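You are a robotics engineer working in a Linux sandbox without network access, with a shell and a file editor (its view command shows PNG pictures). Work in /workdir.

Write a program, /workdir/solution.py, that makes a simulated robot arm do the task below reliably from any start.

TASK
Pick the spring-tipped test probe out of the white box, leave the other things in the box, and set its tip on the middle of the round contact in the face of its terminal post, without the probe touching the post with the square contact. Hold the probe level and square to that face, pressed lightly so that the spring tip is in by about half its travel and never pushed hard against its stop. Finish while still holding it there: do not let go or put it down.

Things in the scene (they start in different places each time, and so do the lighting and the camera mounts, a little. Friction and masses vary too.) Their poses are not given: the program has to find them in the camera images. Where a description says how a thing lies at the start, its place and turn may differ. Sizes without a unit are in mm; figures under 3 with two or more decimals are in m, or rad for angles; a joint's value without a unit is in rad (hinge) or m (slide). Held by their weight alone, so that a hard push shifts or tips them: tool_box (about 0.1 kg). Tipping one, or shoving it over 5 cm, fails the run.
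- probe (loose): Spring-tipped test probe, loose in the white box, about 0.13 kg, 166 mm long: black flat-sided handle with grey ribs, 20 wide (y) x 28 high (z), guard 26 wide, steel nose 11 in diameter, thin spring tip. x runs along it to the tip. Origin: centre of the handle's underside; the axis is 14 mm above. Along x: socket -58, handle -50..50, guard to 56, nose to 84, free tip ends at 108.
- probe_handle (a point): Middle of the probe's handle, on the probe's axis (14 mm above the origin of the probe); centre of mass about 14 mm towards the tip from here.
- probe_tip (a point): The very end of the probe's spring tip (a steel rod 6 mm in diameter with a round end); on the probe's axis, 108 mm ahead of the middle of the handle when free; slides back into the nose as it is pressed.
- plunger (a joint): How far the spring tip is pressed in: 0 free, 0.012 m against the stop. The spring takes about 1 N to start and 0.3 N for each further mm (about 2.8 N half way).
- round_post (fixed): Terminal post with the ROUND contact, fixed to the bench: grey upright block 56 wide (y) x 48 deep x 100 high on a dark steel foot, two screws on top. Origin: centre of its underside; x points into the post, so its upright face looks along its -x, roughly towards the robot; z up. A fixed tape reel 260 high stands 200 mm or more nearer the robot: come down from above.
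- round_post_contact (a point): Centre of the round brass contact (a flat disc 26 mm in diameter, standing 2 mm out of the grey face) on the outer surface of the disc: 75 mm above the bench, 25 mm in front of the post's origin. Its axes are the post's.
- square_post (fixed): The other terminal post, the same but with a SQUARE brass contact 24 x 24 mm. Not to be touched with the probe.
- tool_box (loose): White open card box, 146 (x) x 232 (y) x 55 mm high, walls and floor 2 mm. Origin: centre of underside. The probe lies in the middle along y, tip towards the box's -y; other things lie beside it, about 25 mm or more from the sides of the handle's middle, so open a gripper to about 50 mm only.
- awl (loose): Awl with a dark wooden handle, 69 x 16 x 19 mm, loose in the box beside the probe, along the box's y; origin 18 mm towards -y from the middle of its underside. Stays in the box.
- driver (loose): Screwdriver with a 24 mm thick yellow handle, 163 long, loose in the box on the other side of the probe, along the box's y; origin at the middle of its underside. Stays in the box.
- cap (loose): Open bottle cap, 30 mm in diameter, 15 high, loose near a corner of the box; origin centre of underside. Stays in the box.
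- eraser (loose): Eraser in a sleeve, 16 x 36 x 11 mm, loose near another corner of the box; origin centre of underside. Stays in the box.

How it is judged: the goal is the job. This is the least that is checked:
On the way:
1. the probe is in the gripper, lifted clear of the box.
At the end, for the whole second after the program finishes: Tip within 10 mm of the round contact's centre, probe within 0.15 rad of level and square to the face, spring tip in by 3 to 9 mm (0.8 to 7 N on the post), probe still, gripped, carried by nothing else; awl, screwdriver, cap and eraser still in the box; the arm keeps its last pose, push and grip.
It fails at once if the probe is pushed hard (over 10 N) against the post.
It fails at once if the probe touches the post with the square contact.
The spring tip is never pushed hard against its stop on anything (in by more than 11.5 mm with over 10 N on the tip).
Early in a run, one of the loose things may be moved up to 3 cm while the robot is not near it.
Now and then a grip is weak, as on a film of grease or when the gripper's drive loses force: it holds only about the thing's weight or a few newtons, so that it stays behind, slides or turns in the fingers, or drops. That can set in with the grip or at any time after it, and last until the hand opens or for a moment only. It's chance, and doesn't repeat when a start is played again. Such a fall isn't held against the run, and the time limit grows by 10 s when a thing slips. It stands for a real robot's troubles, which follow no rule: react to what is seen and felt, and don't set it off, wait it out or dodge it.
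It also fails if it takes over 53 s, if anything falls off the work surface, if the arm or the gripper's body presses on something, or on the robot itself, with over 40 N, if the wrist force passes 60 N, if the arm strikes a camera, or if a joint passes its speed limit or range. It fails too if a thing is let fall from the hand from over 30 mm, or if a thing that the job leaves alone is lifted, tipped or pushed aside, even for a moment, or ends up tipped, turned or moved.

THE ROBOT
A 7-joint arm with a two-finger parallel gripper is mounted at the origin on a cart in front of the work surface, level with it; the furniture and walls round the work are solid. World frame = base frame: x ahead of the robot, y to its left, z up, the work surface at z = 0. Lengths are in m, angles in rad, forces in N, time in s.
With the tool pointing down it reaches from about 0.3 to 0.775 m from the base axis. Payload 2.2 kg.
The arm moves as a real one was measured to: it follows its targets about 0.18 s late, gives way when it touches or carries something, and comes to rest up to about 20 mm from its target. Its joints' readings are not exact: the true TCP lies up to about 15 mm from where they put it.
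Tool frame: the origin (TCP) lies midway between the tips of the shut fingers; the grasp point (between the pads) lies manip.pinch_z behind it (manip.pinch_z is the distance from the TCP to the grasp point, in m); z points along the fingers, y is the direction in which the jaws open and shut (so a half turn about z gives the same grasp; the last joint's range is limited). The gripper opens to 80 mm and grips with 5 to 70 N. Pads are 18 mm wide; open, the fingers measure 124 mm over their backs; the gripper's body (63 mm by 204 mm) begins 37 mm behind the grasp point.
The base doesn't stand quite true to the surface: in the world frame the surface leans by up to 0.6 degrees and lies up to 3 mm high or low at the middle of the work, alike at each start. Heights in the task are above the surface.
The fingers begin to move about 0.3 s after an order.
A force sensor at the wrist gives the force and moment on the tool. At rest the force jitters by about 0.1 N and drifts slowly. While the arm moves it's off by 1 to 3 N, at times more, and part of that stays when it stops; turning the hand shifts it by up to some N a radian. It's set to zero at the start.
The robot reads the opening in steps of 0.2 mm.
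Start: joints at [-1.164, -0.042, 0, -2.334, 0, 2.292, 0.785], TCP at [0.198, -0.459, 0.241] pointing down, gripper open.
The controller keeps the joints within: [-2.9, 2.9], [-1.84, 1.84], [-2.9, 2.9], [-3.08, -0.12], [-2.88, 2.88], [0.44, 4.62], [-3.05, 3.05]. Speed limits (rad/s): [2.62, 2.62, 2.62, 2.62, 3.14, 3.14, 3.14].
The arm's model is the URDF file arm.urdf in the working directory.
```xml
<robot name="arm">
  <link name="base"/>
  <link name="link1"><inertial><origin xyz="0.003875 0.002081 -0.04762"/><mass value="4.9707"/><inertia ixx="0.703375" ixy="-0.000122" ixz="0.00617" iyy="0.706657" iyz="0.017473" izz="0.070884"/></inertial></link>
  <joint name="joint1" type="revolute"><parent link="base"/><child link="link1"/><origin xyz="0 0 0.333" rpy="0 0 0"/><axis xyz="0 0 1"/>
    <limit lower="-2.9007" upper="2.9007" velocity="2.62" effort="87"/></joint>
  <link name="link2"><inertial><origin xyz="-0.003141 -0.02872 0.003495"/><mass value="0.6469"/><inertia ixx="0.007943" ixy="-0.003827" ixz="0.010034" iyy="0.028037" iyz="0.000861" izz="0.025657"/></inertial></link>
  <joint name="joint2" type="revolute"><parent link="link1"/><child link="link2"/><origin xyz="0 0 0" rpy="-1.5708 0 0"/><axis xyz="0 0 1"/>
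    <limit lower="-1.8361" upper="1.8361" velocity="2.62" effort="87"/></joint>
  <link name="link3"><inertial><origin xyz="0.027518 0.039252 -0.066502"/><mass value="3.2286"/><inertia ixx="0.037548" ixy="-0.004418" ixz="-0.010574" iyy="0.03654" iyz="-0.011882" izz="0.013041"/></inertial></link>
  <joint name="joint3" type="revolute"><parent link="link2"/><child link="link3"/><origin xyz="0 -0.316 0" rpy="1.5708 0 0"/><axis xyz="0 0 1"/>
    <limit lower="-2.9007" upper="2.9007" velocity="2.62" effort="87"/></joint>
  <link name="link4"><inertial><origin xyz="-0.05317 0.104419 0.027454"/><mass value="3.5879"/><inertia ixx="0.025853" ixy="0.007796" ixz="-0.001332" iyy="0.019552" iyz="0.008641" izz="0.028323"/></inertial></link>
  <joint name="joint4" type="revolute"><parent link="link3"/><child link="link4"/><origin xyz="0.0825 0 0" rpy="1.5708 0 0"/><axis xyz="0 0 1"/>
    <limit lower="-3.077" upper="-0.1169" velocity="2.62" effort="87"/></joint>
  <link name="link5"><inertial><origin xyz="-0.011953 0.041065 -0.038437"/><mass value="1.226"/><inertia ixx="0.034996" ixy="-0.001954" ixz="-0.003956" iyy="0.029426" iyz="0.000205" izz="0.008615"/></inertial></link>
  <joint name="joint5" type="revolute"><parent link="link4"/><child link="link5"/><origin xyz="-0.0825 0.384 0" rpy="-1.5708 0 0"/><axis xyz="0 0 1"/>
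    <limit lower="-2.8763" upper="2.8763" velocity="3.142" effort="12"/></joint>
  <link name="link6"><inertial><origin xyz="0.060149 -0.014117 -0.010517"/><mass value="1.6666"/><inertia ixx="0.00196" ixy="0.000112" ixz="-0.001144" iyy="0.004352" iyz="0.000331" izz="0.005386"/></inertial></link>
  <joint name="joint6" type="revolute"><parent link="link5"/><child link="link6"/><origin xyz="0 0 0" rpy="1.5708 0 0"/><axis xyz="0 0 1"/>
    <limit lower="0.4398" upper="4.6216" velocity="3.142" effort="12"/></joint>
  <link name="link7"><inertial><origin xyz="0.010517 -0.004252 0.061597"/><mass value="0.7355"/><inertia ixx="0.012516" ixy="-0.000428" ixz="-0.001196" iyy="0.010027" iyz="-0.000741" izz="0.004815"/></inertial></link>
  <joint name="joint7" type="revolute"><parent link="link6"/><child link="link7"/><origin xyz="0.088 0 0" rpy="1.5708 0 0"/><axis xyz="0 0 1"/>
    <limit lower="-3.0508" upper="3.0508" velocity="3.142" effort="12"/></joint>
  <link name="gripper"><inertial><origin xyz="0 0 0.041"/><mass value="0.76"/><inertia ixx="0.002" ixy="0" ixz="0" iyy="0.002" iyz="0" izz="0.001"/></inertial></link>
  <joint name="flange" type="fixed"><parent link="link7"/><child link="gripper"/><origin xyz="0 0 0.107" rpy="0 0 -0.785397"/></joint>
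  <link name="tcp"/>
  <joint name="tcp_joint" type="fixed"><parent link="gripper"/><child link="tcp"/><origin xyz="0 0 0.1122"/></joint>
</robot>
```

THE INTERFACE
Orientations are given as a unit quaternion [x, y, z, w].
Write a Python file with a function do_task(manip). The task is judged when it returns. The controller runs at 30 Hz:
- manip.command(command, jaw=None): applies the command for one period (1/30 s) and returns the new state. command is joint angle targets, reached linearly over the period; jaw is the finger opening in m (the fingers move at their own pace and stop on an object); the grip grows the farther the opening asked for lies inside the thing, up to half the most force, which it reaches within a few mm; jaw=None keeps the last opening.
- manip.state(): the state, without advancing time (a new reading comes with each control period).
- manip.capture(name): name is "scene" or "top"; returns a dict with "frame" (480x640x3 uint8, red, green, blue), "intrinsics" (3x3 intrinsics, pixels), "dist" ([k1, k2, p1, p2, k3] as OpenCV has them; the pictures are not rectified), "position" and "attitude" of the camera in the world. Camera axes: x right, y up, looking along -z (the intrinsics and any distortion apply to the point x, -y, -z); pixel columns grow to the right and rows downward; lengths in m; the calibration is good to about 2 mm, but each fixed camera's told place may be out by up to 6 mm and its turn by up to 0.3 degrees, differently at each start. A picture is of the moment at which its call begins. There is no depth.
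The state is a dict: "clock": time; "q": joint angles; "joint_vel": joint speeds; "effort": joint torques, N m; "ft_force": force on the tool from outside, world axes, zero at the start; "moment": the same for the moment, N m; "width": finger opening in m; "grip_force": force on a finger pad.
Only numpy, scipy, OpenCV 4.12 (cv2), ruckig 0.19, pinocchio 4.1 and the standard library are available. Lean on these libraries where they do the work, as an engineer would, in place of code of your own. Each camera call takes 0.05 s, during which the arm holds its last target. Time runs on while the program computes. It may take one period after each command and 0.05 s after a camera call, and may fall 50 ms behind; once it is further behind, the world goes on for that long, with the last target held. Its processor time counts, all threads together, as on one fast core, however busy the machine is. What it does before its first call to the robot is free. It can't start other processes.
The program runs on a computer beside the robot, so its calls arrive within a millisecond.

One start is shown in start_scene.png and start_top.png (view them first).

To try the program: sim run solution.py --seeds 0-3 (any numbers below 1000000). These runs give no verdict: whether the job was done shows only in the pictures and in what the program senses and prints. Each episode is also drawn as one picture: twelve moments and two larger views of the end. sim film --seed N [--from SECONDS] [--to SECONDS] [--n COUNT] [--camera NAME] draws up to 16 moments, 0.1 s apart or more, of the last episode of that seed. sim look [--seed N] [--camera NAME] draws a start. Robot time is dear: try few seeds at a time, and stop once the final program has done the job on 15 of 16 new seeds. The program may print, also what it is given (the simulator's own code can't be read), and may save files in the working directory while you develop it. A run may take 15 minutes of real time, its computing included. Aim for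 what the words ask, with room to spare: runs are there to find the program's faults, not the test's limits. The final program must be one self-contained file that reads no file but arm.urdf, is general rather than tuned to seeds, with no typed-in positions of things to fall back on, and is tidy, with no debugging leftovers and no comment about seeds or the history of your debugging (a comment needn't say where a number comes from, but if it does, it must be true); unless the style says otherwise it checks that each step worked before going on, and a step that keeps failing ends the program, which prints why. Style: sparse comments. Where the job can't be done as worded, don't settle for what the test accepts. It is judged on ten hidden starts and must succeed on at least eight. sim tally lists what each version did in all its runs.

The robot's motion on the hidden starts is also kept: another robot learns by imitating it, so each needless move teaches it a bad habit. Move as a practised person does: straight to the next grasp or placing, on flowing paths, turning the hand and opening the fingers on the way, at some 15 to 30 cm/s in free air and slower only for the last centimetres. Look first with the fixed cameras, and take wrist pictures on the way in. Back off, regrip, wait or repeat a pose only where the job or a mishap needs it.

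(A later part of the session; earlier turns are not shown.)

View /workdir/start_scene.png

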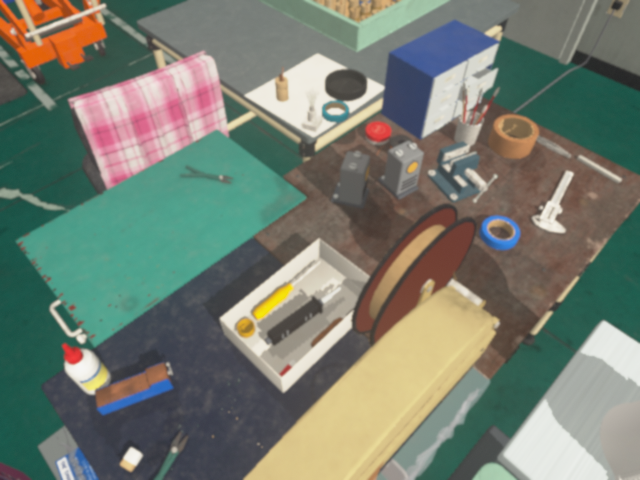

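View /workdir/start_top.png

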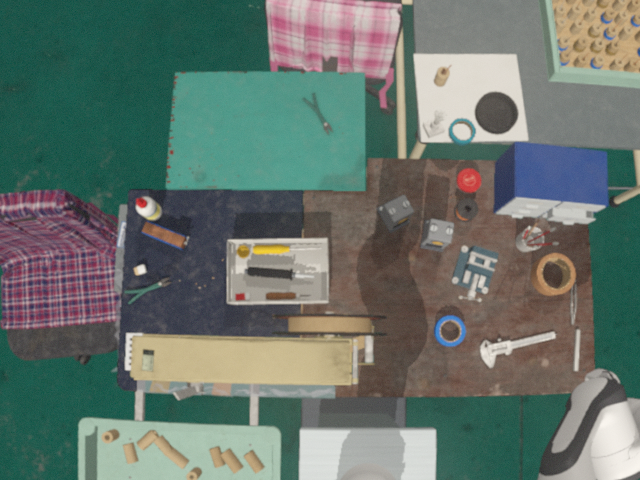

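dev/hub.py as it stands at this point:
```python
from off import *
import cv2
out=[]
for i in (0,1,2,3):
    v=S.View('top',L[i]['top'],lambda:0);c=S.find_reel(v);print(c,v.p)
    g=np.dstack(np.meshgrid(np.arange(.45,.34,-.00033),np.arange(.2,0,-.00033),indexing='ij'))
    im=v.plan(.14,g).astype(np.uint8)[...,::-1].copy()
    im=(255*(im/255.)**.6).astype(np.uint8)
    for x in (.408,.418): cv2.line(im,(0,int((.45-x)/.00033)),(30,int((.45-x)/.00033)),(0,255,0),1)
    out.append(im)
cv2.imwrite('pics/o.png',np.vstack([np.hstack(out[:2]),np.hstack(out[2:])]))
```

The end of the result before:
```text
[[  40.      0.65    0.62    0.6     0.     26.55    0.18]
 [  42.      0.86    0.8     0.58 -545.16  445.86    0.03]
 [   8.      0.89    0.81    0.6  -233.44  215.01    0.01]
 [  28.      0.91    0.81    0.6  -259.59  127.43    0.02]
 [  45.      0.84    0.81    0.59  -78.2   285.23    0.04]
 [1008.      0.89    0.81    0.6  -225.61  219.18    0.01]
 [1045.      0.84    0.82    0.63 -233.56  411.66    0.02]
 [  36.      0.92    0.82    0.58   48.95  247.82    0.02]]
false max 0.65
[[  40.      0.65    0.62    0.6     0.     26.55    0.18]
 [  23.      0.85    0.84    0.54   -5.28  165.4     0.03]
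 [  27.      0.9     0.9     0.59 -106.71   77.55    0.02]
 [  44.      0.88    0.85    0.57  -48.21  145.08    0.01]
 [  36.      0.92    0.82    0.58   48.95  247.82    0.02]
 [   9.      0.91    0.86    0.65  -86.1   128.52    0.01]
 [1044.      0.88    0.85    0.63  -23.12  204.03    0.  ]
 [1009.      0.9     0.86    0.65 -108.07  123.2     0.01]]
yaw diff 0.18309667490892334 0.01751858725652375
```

```bash
cd /workdir && md5sum solution.py && sim run solution.py --seeds 200-203 && sim run solution.py --seeds 204-207
```

```text
bf197eaad0d519f1728f7963f5dd80b0  solution.py
seed 200: ran (12.63 s, 0.58 s of it while the program computed)
  peaks (forces smoothed over 0.04 s; joint_speed as a share of its limit): {'wrist_N': 3.04, 'joint_speed': 0.56}
  printed:
    Holding the tip on the round contact with 2.8 N.
seed 201: ran (16.98 s, 0.42 s of it while the program computed)
  peaks (forces smoothed over 0.04 s; joint_speed as a share of its limit): {'wrist_N': 2.89, 'joint_speed': 0.7}
  printed:
    Mishap: the grip went weak.
    Holding the tip on the round contact with 2.8 N.
seed 202: ran (12.52 s, 0.53 s of it while the program computed)
  peaks (forces smoothed over 0.04 s; joint_speed as a share of its limit): {'wrist_N': 3.64, 'joint_speed': 0.69}
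  printed:
    Holding the tip on the round contact with 3.9 N.
seed 203: ran (12.88 s, 0.38 s of it while the program computed)
  peaks (forces smoothed over 0.04 s; joint_speed as a share of its limit): {'wrist_N': 2.97, 'joint_speed': 0.57}
  printed:
    Holding the tip on the round contact with 2.7 N.
seed 200 drawn, picture: /workdir/pics/film_69_200.png
seed 201 drawn, picture: /workdir/pics/film_69_201.png
seed 202 drawn, picture: /workdir/pics/film_69_202.png
seed 203 drawn, picture: /workdir/pics/film_69_203.png
4 run
seed 204: ran (12.62 s, 0.55 s of it while the program computed)
  peaks (forces smoothed over 0.04 s; joint_speed as a share of its limit): {'wrist_N': 2.82, 'joint_speed': 0.62}
  printed:
    Holding the tip on the round contact with 2.7 N.
seed 205: ran (12.92 s, 0.55 s of it while the program computed)
  peaks (forces smoothed over 0.04 s; joint_speed as a share of its limit): {'wrist_N': 3.07, 'joint_speed': 0.7}
  printed:
    Holding the tip on the round contact with 2.7 N.
seed 206: ran (12.64 s, 0.53 s of it while the program computed)
  peaks (forces smoothed over 0.04 s; joint_speed as a share of its limit): {'wrist_N': 2.82, 'joint_speed': 0.7}
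  printed:
    Holding the tip on the round contact with 2.8 N.
seed 207: ran (12.14 s, 0.57 s of it while the program computed)
  peaks (forces smoothed over 0.04 s; joint_speed as a share of its limit): {'wrist_N': 3.0, 'joint_speed': 0.63}
  printed:
    Holding the tip on the round contact with 2.7 N.
seed 204 drawn, picture: /workdir/pics/film_73_204.png
seed 205 drawn, picture: /workdir/pics/film_73_205.png
seed 206 drawn, picture: /workdir/pics/film_73_206.png
seed 207 drawn, picture: /workdir/pics/film_73_207.png
4 run
```

View /workdir/pics/film_69_202.png

View /workdir/pics/film_69_201.png

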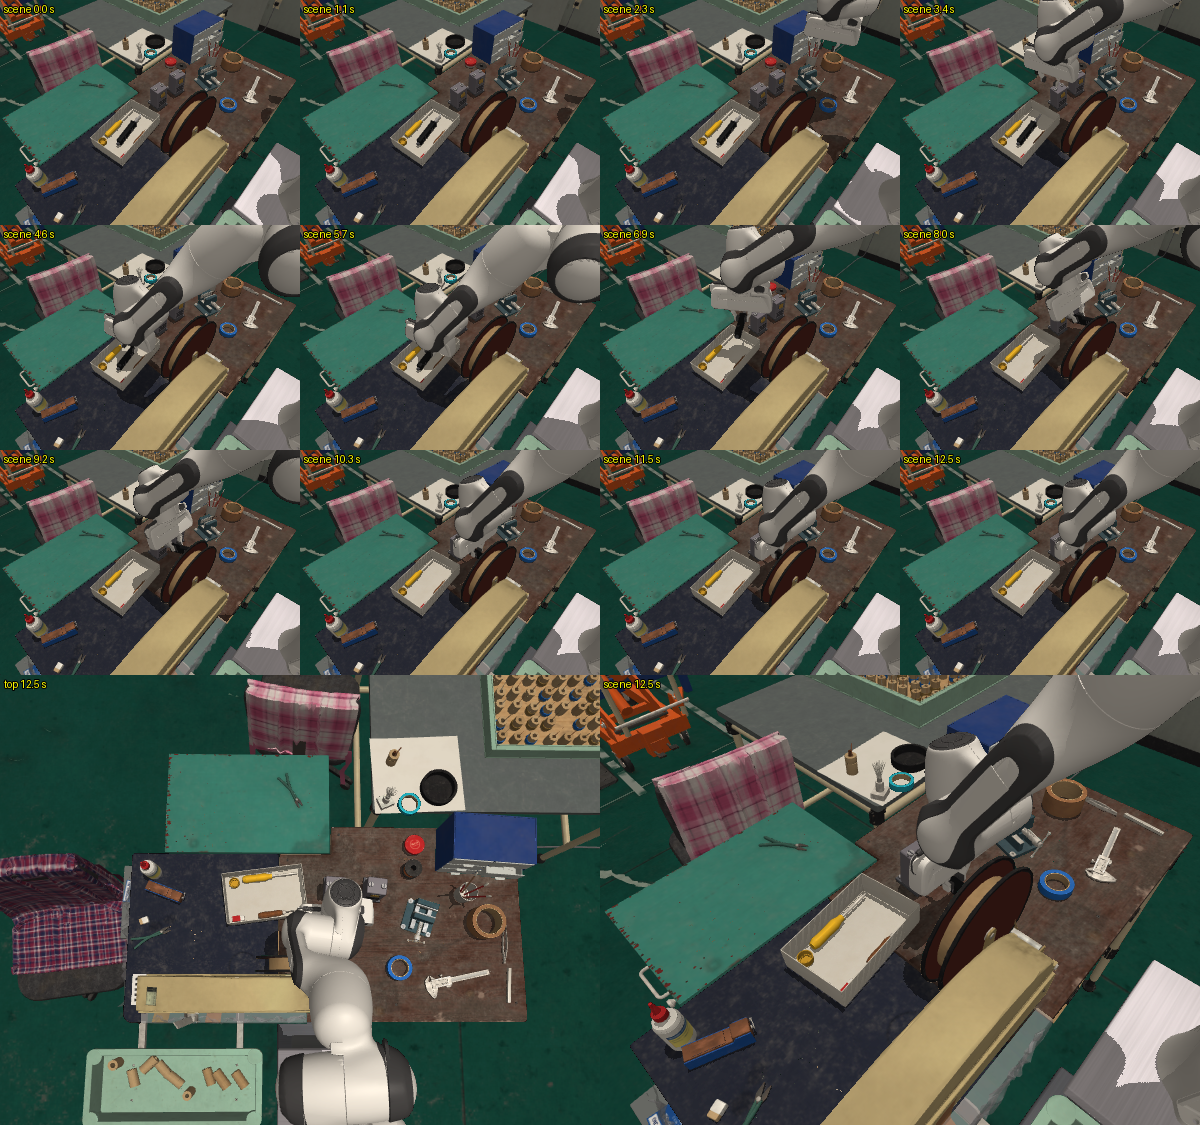

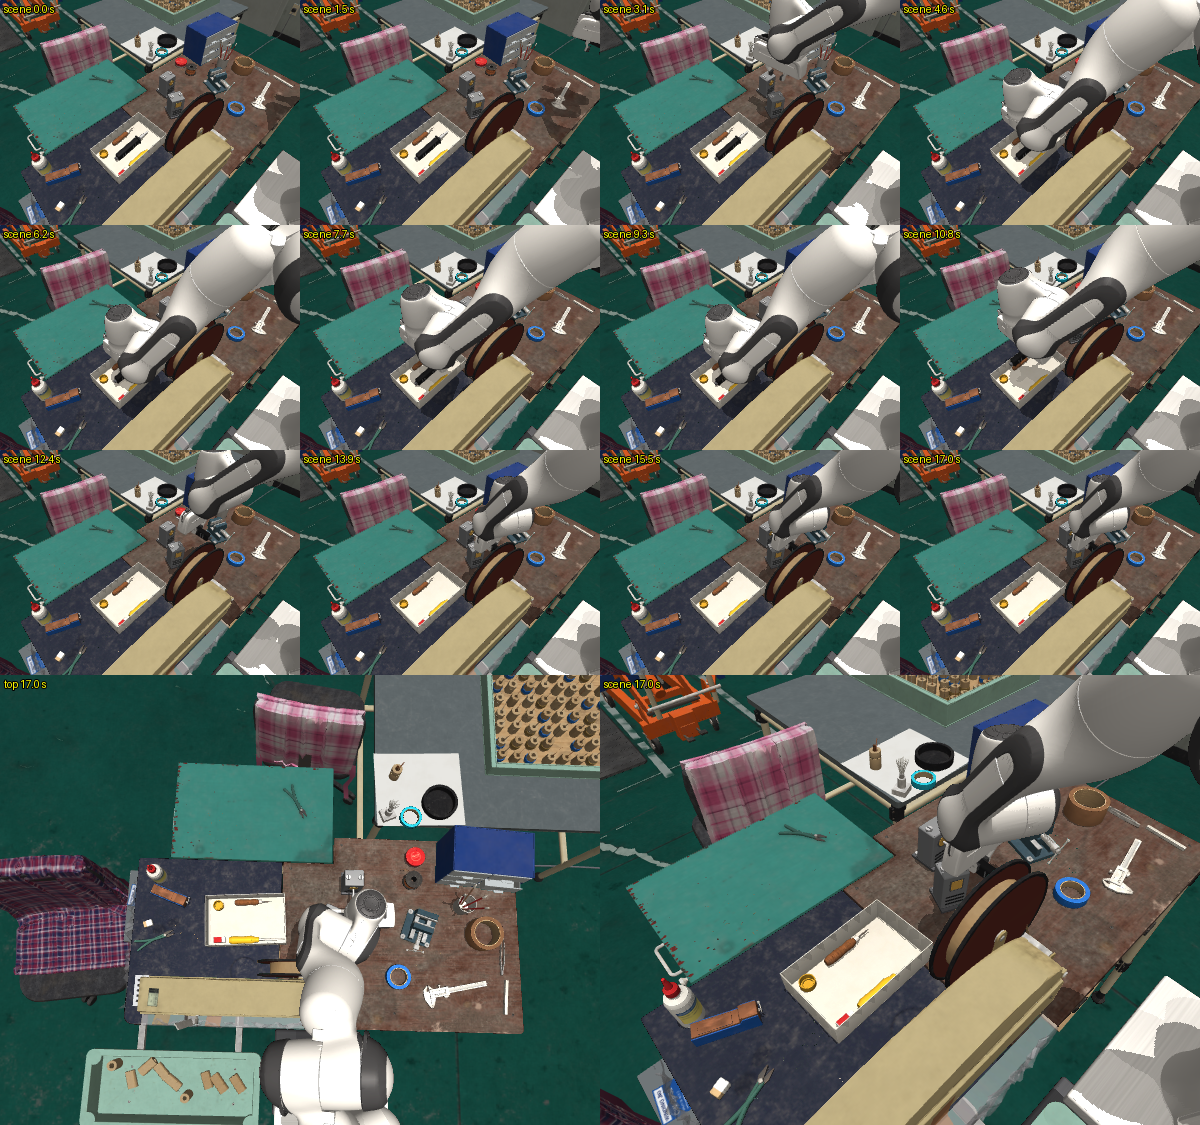

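```bash
cd /workdir && sim run solution.py --seeds 208-211 | grep -v drawn; sim run solution.py --seeds 212-215 | grep -v drawn
```

```text
seed 208: ran (12.39 s, 0.39 s of it while the program computed)
  peaks (forces smoothed over 0.04 s; joint_speed as a share of its limit): {'wrist_N': 3.09, 'joint_speed': 0.69}
  printed:
    Holding the tip on the round contact with 2.8 N.
seed 209: ran (12.83 s, 0.5 s of it while the program computed)
  peaks (forces smoothed over 0.04 s; joint_speed as a share of its limit): {'wrist_N': 2.95, 'joint_speed': 0.63}
  printed:
    Holding the tip on the round contact with 2.7 N.
seed 210: ran (12.67 s, 0.69 s of it while the program computed)
  peaks (forces smoothed over 0.04 s; joint_speed as a share of its limit): {'wrist_N': 2.92, 'joint_speed': 0.61}
  printed:
    Holding the tip on the round contact with 2.9 N.
seed 211: ran (12.7 s, 0.43 s of it while the program computed)
  peaks (forces smoothed over 0.04 s; joint_speed as a share of its limit): {'wrist_N': 3.1, 'joint_speed': 0.7}
  printed:
    Holding the tip on the round contact with 2.8 N.
4 run
seed 212: ran (21.03 s, 1.05 s of it while the program computed)
  peaks (forces smoothed over 0.04 s; joint_speed as a share of its limit): {'wrist_N': 2.93, 'joint_speed': 0.64}
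  printed:
    Mishap: the probe has shifted in the fingers.
    Holding the tip on the round contact with 2.7 N.
seed 213: ran (12.62 s, 0.44 s of it while the program computed)
  peaks (forces smoothed over 0.04 s; joint_speed as a share of its limit): {'wrist_N': 3.0, 'joint_speed': 0.69}
  printed:
    Holding the tip on the round contact with 2.8 N.
seed 214: ran (12.13 s, 0.47 s of it while the program computed)
  peaks (forces smoothed over 0.04 s; joint_speed as a share of its limit): {'wrist_N': 2.76, 'joint_speed': 0.6}
  printed:
    Holding the tip on the round contact with 2.8 N.
seed 215: ran (1.9 s, 0.43 s of it while the program computed)
  peaks (forces smoothed over 0.04 s; joint_speed as a share of its limit): {'wrist_N': 0.08, 'joint_speed': 0.04}
  printed:
    Stopped: the square post or the reel stands where the probe would have to be held.
4 run
```

```bash
cd /workdir && python3 - <<'E'
import cv2,glob,numpy as np
o=[]
for s in range(200,216):
    f=cv2.imread(glob.glob(f'pics/film_*_{s}.png')[0])[675:]
    a=f[60:345,780:1100].copy() if f.shape[1]>=1200 else 0
    a=cv2.resize(a,None,fx=1.5,fy=1.5,interpolation=cv2.INTER_CUBIC);cv2.putText(a,str(s),(4,22),0,.8,(255,0,255),2);o.append(a)
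cv2.imwrite('pics/o.png',np.vstack([np.hstack(o[i:i+4]) for i in range(0,16,4)]))
E
sim film --seed 212 --from 5.8 --to 9.5 --n 12; sim tally | tail -30; md5sum solution.py
```

View /workdir/pics/o.png

```text
picture: /workdir/pics/part_3_212.png
versions 1-20: 44 runs
version 21, dev/rec.py: 2 runs, on seeds 24,32; peak wrist force 3 N, highest fall 0 mm
version 22, dev/rec.py: 1 runs, on seeds 46; peak wrist force 16 N, highest fall 125 mm
version 23, dev/rec.py: 3 runs, on seeds 30,32,76; peak wrist force 13 N, highest fall 0 mm
version 24, dev/rec.py: 1 runs, on seeds 46; peak wrist force 33 N, highest fall 110 mm
version 25, dev/rec.py: 1 runs, on seeds 47; peak wrist force 3 N, highest fall 0 mm
version 26, dev/rec.py: 1 runs, on seeds 48; peak wrist force 3 N, highest fall 0 mm
version 27, dev/rec.py: 1 runs, on seeds 48; peak wrist force 3 N, highest fall 0 mm
version 28, dev/rec.py: 1 runs, on seeds 52; peak wrist force 3 N, highest fall 0 mm
version 29, solution.py: 4 runs, on seeds 100-103; peak wrist force 4 N, highest fall 0 mm
version 30, dev/rec.py: 2 runs, on seeds 52-53; peak wrist force 6 N, highest fall 0 mm
version 31, solution.py: 4 runs, on seeds 104-107; peak wrist force 5 N, highest fall 0 mm
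version 32, solution.py as it stands: 16 runs, on seeds 200-215; peak wrist force 4 N, highest fall 0 mm
bf197eaad0d519f1728f7963f5dd80b0  solution.py
```

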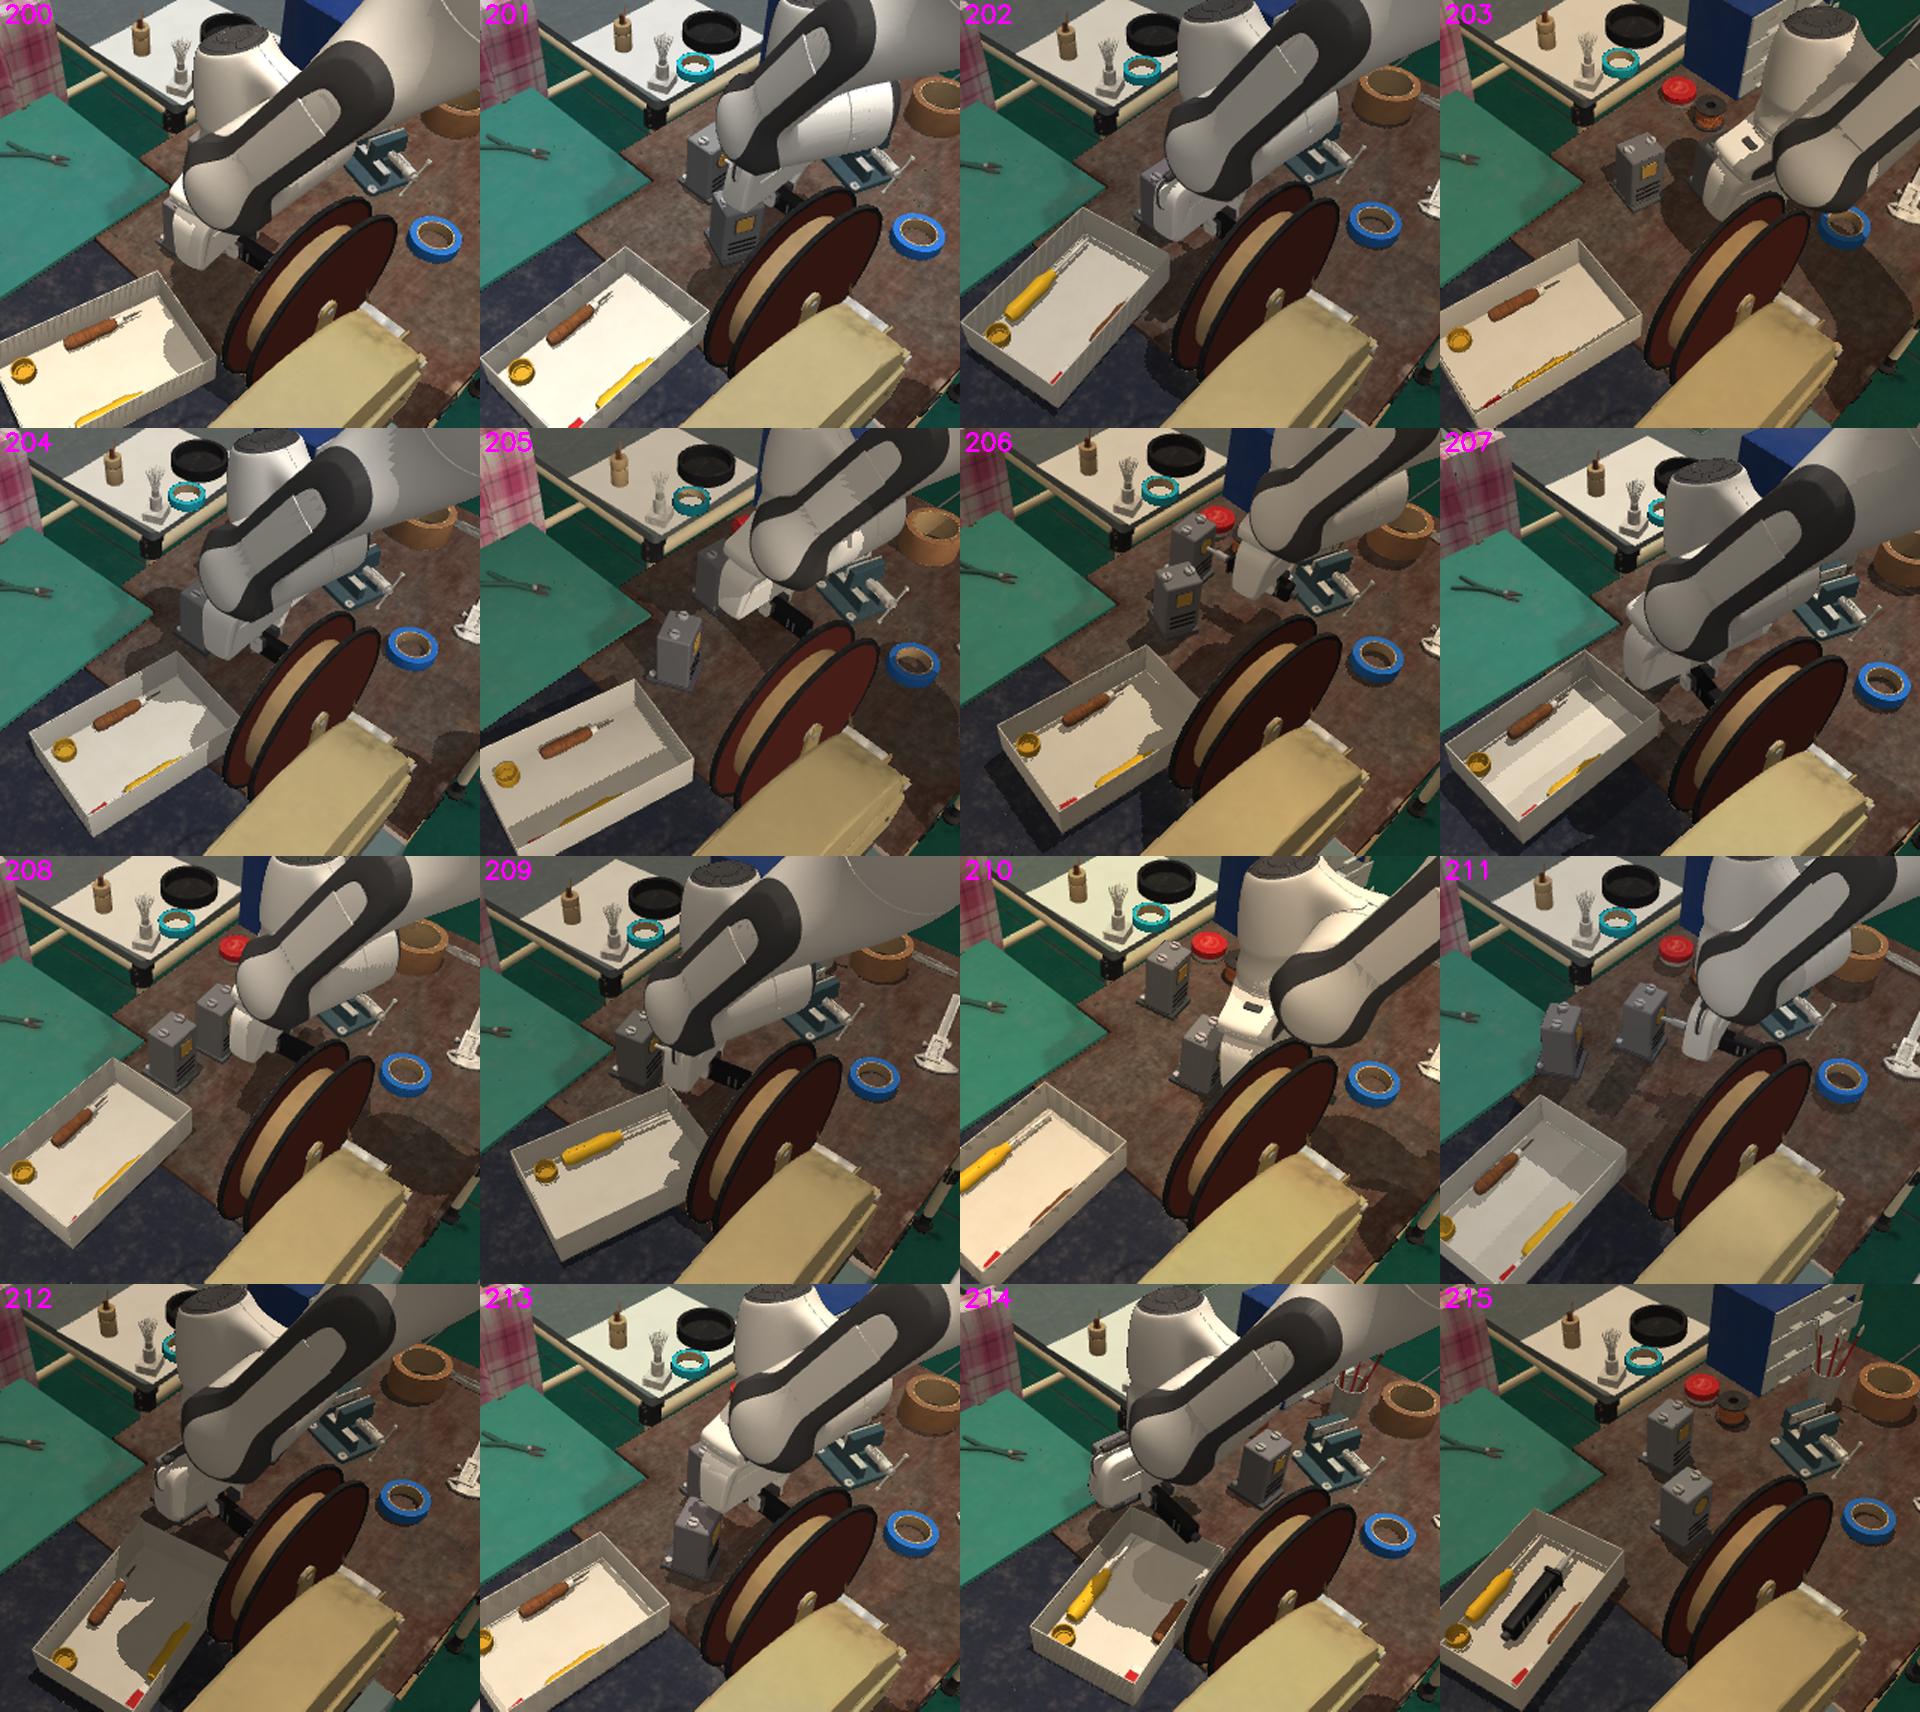

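View /workdir/pics/part_3_212.png

```bash
cd /workdir && sed -n 1,45p solution.py; grep -n "#" solution.py | sed -n 8,80p; grep -n -i -E "seed|debug|open\(" solution.py
```

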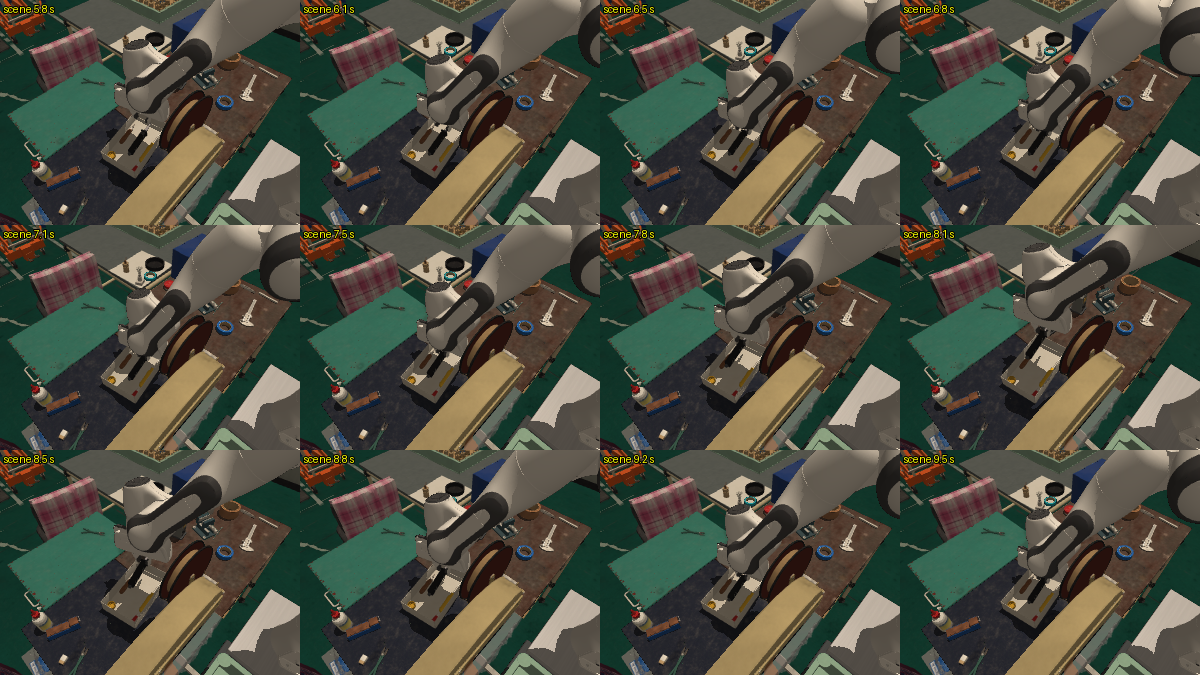

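```text
"""Pick the test probe out of its box and hold its spring tip on the round contact.

The wrist mostly hides the fingers from the cameras, so the arm is tracked by the dark cap on top of
the wrist. One filter ties the joint readings, the cameras and the things seen together.
"""
import collections
import itertools
import time

import cv2
import numpy as np
import pinocchio as pin
import ruckig
from scipy.spatial.transform import Rotation

cv2.setNumThreads(1)
MM, DT = 1e-3, 1 / 30

TIP = 0.108             # ahead of the middle of the handle, like BALANCE
BALANCE = 0.014
PROBE_WEIGHT = 1.3
CONTACT_AT = np.array([-0.025, 0, 0.075])
SPRING_START, SPRING_RATE, HALF_TRAVEL = 1.0, 300.0, 0.006
AXIS_ON_BENCH, AXIS_IN_BOX, REEL_AXIS = 0.012, 0.016, 0.14      # heights
FINGER = 0.022          # thickness
GRIP_RISE = 0.008       # grasp point above the probe's axis: keeps the gripper's body off the box's rim
EMPTY = 0.014           # fingers closer than this hold nothing
FIRM = 22.0             # least force of a sound grip
TRAVEL_HEIGHT, CARRY_HEIGHT = 0.16, 0.18
MAX_SKEW = 0.07         # off square, only where square-on leaves too little room
ATTEMPTS = 5

# Calibration of this robot, from touches and wrist sightings; refined during each run.
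JOINT_ERRORS = np.array([-1.1, 3.0, 9.1, -7.9, 23.3, -16.6, -0.8]) * 1e-3
BENCH_PLANE = np.array([-0.0009, 0.0067, -0.0015])      # its z is this times (x, y, 1)

MODEL = pin.buildModelFromUrdf("arm.urdf")
DATA = MODEL.createData()


class Failure(Exception):
    """The job cannot go on."""


class Mishap(Exception):
33:# Calibration of this robot, from touches and wrist sightings; refined during each run.
35:BENCH_PLANE = np.array([-0.0009, 0.0067, -0.0015])      # its z is this times (x, y, 1)
49:# ---------------------------------------------------------------- geometry
112:# ---------------------------------------------------------------- pictures
179:# Edges are rounded, so the sharp-edged drawings are a little smaller than the things.
449:CAP = pose((0.0871, 0.0742, 0), yaw=-0.216)     # in the frame of link 6; the cap faces along its y
487:# ---------------------------------------------------------------- calibration
543:# ---------------------------------------------------------------- motion
584:        self.tool = pose((0, 0, -manip.pinch_z), roll=np.pi)       # its own inverse
624:        self.now += min(state["clock"] - self.state["clock"], 0.06)     # the plan waits out any long stall
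637:        # The arm acts as a damped spring with dry friction: offset the target by the torque it needs.
661:# ---------------------------------------------------------------- clearance
706:WAYS_IN = ((0.012, 0), (0.007, 0), (0.007, 0.45))       # standoff and nose-down pitch, roomiest first
713:# ---------------------------------------------------------------- the job
727:    # -------- where things are
751:        over_rim = max(0.073 * abs(way.lean) + 0.025 * way.pitch - 0.001, 0)     # a tilted body dips towards the rim
838:    # -------- planning
905:    # -------- moving
971:    # -------- watching the grip
1012:    # -------- the steps
1030:        half, speed = (0.014, 0.09) if self.fell else (0.01, 0.18)      # if fallen, it may lie on its side, in clutter
1116:            face = face / 2 + MM        # a slanted touch says less, and the probe's rear needs the room
```

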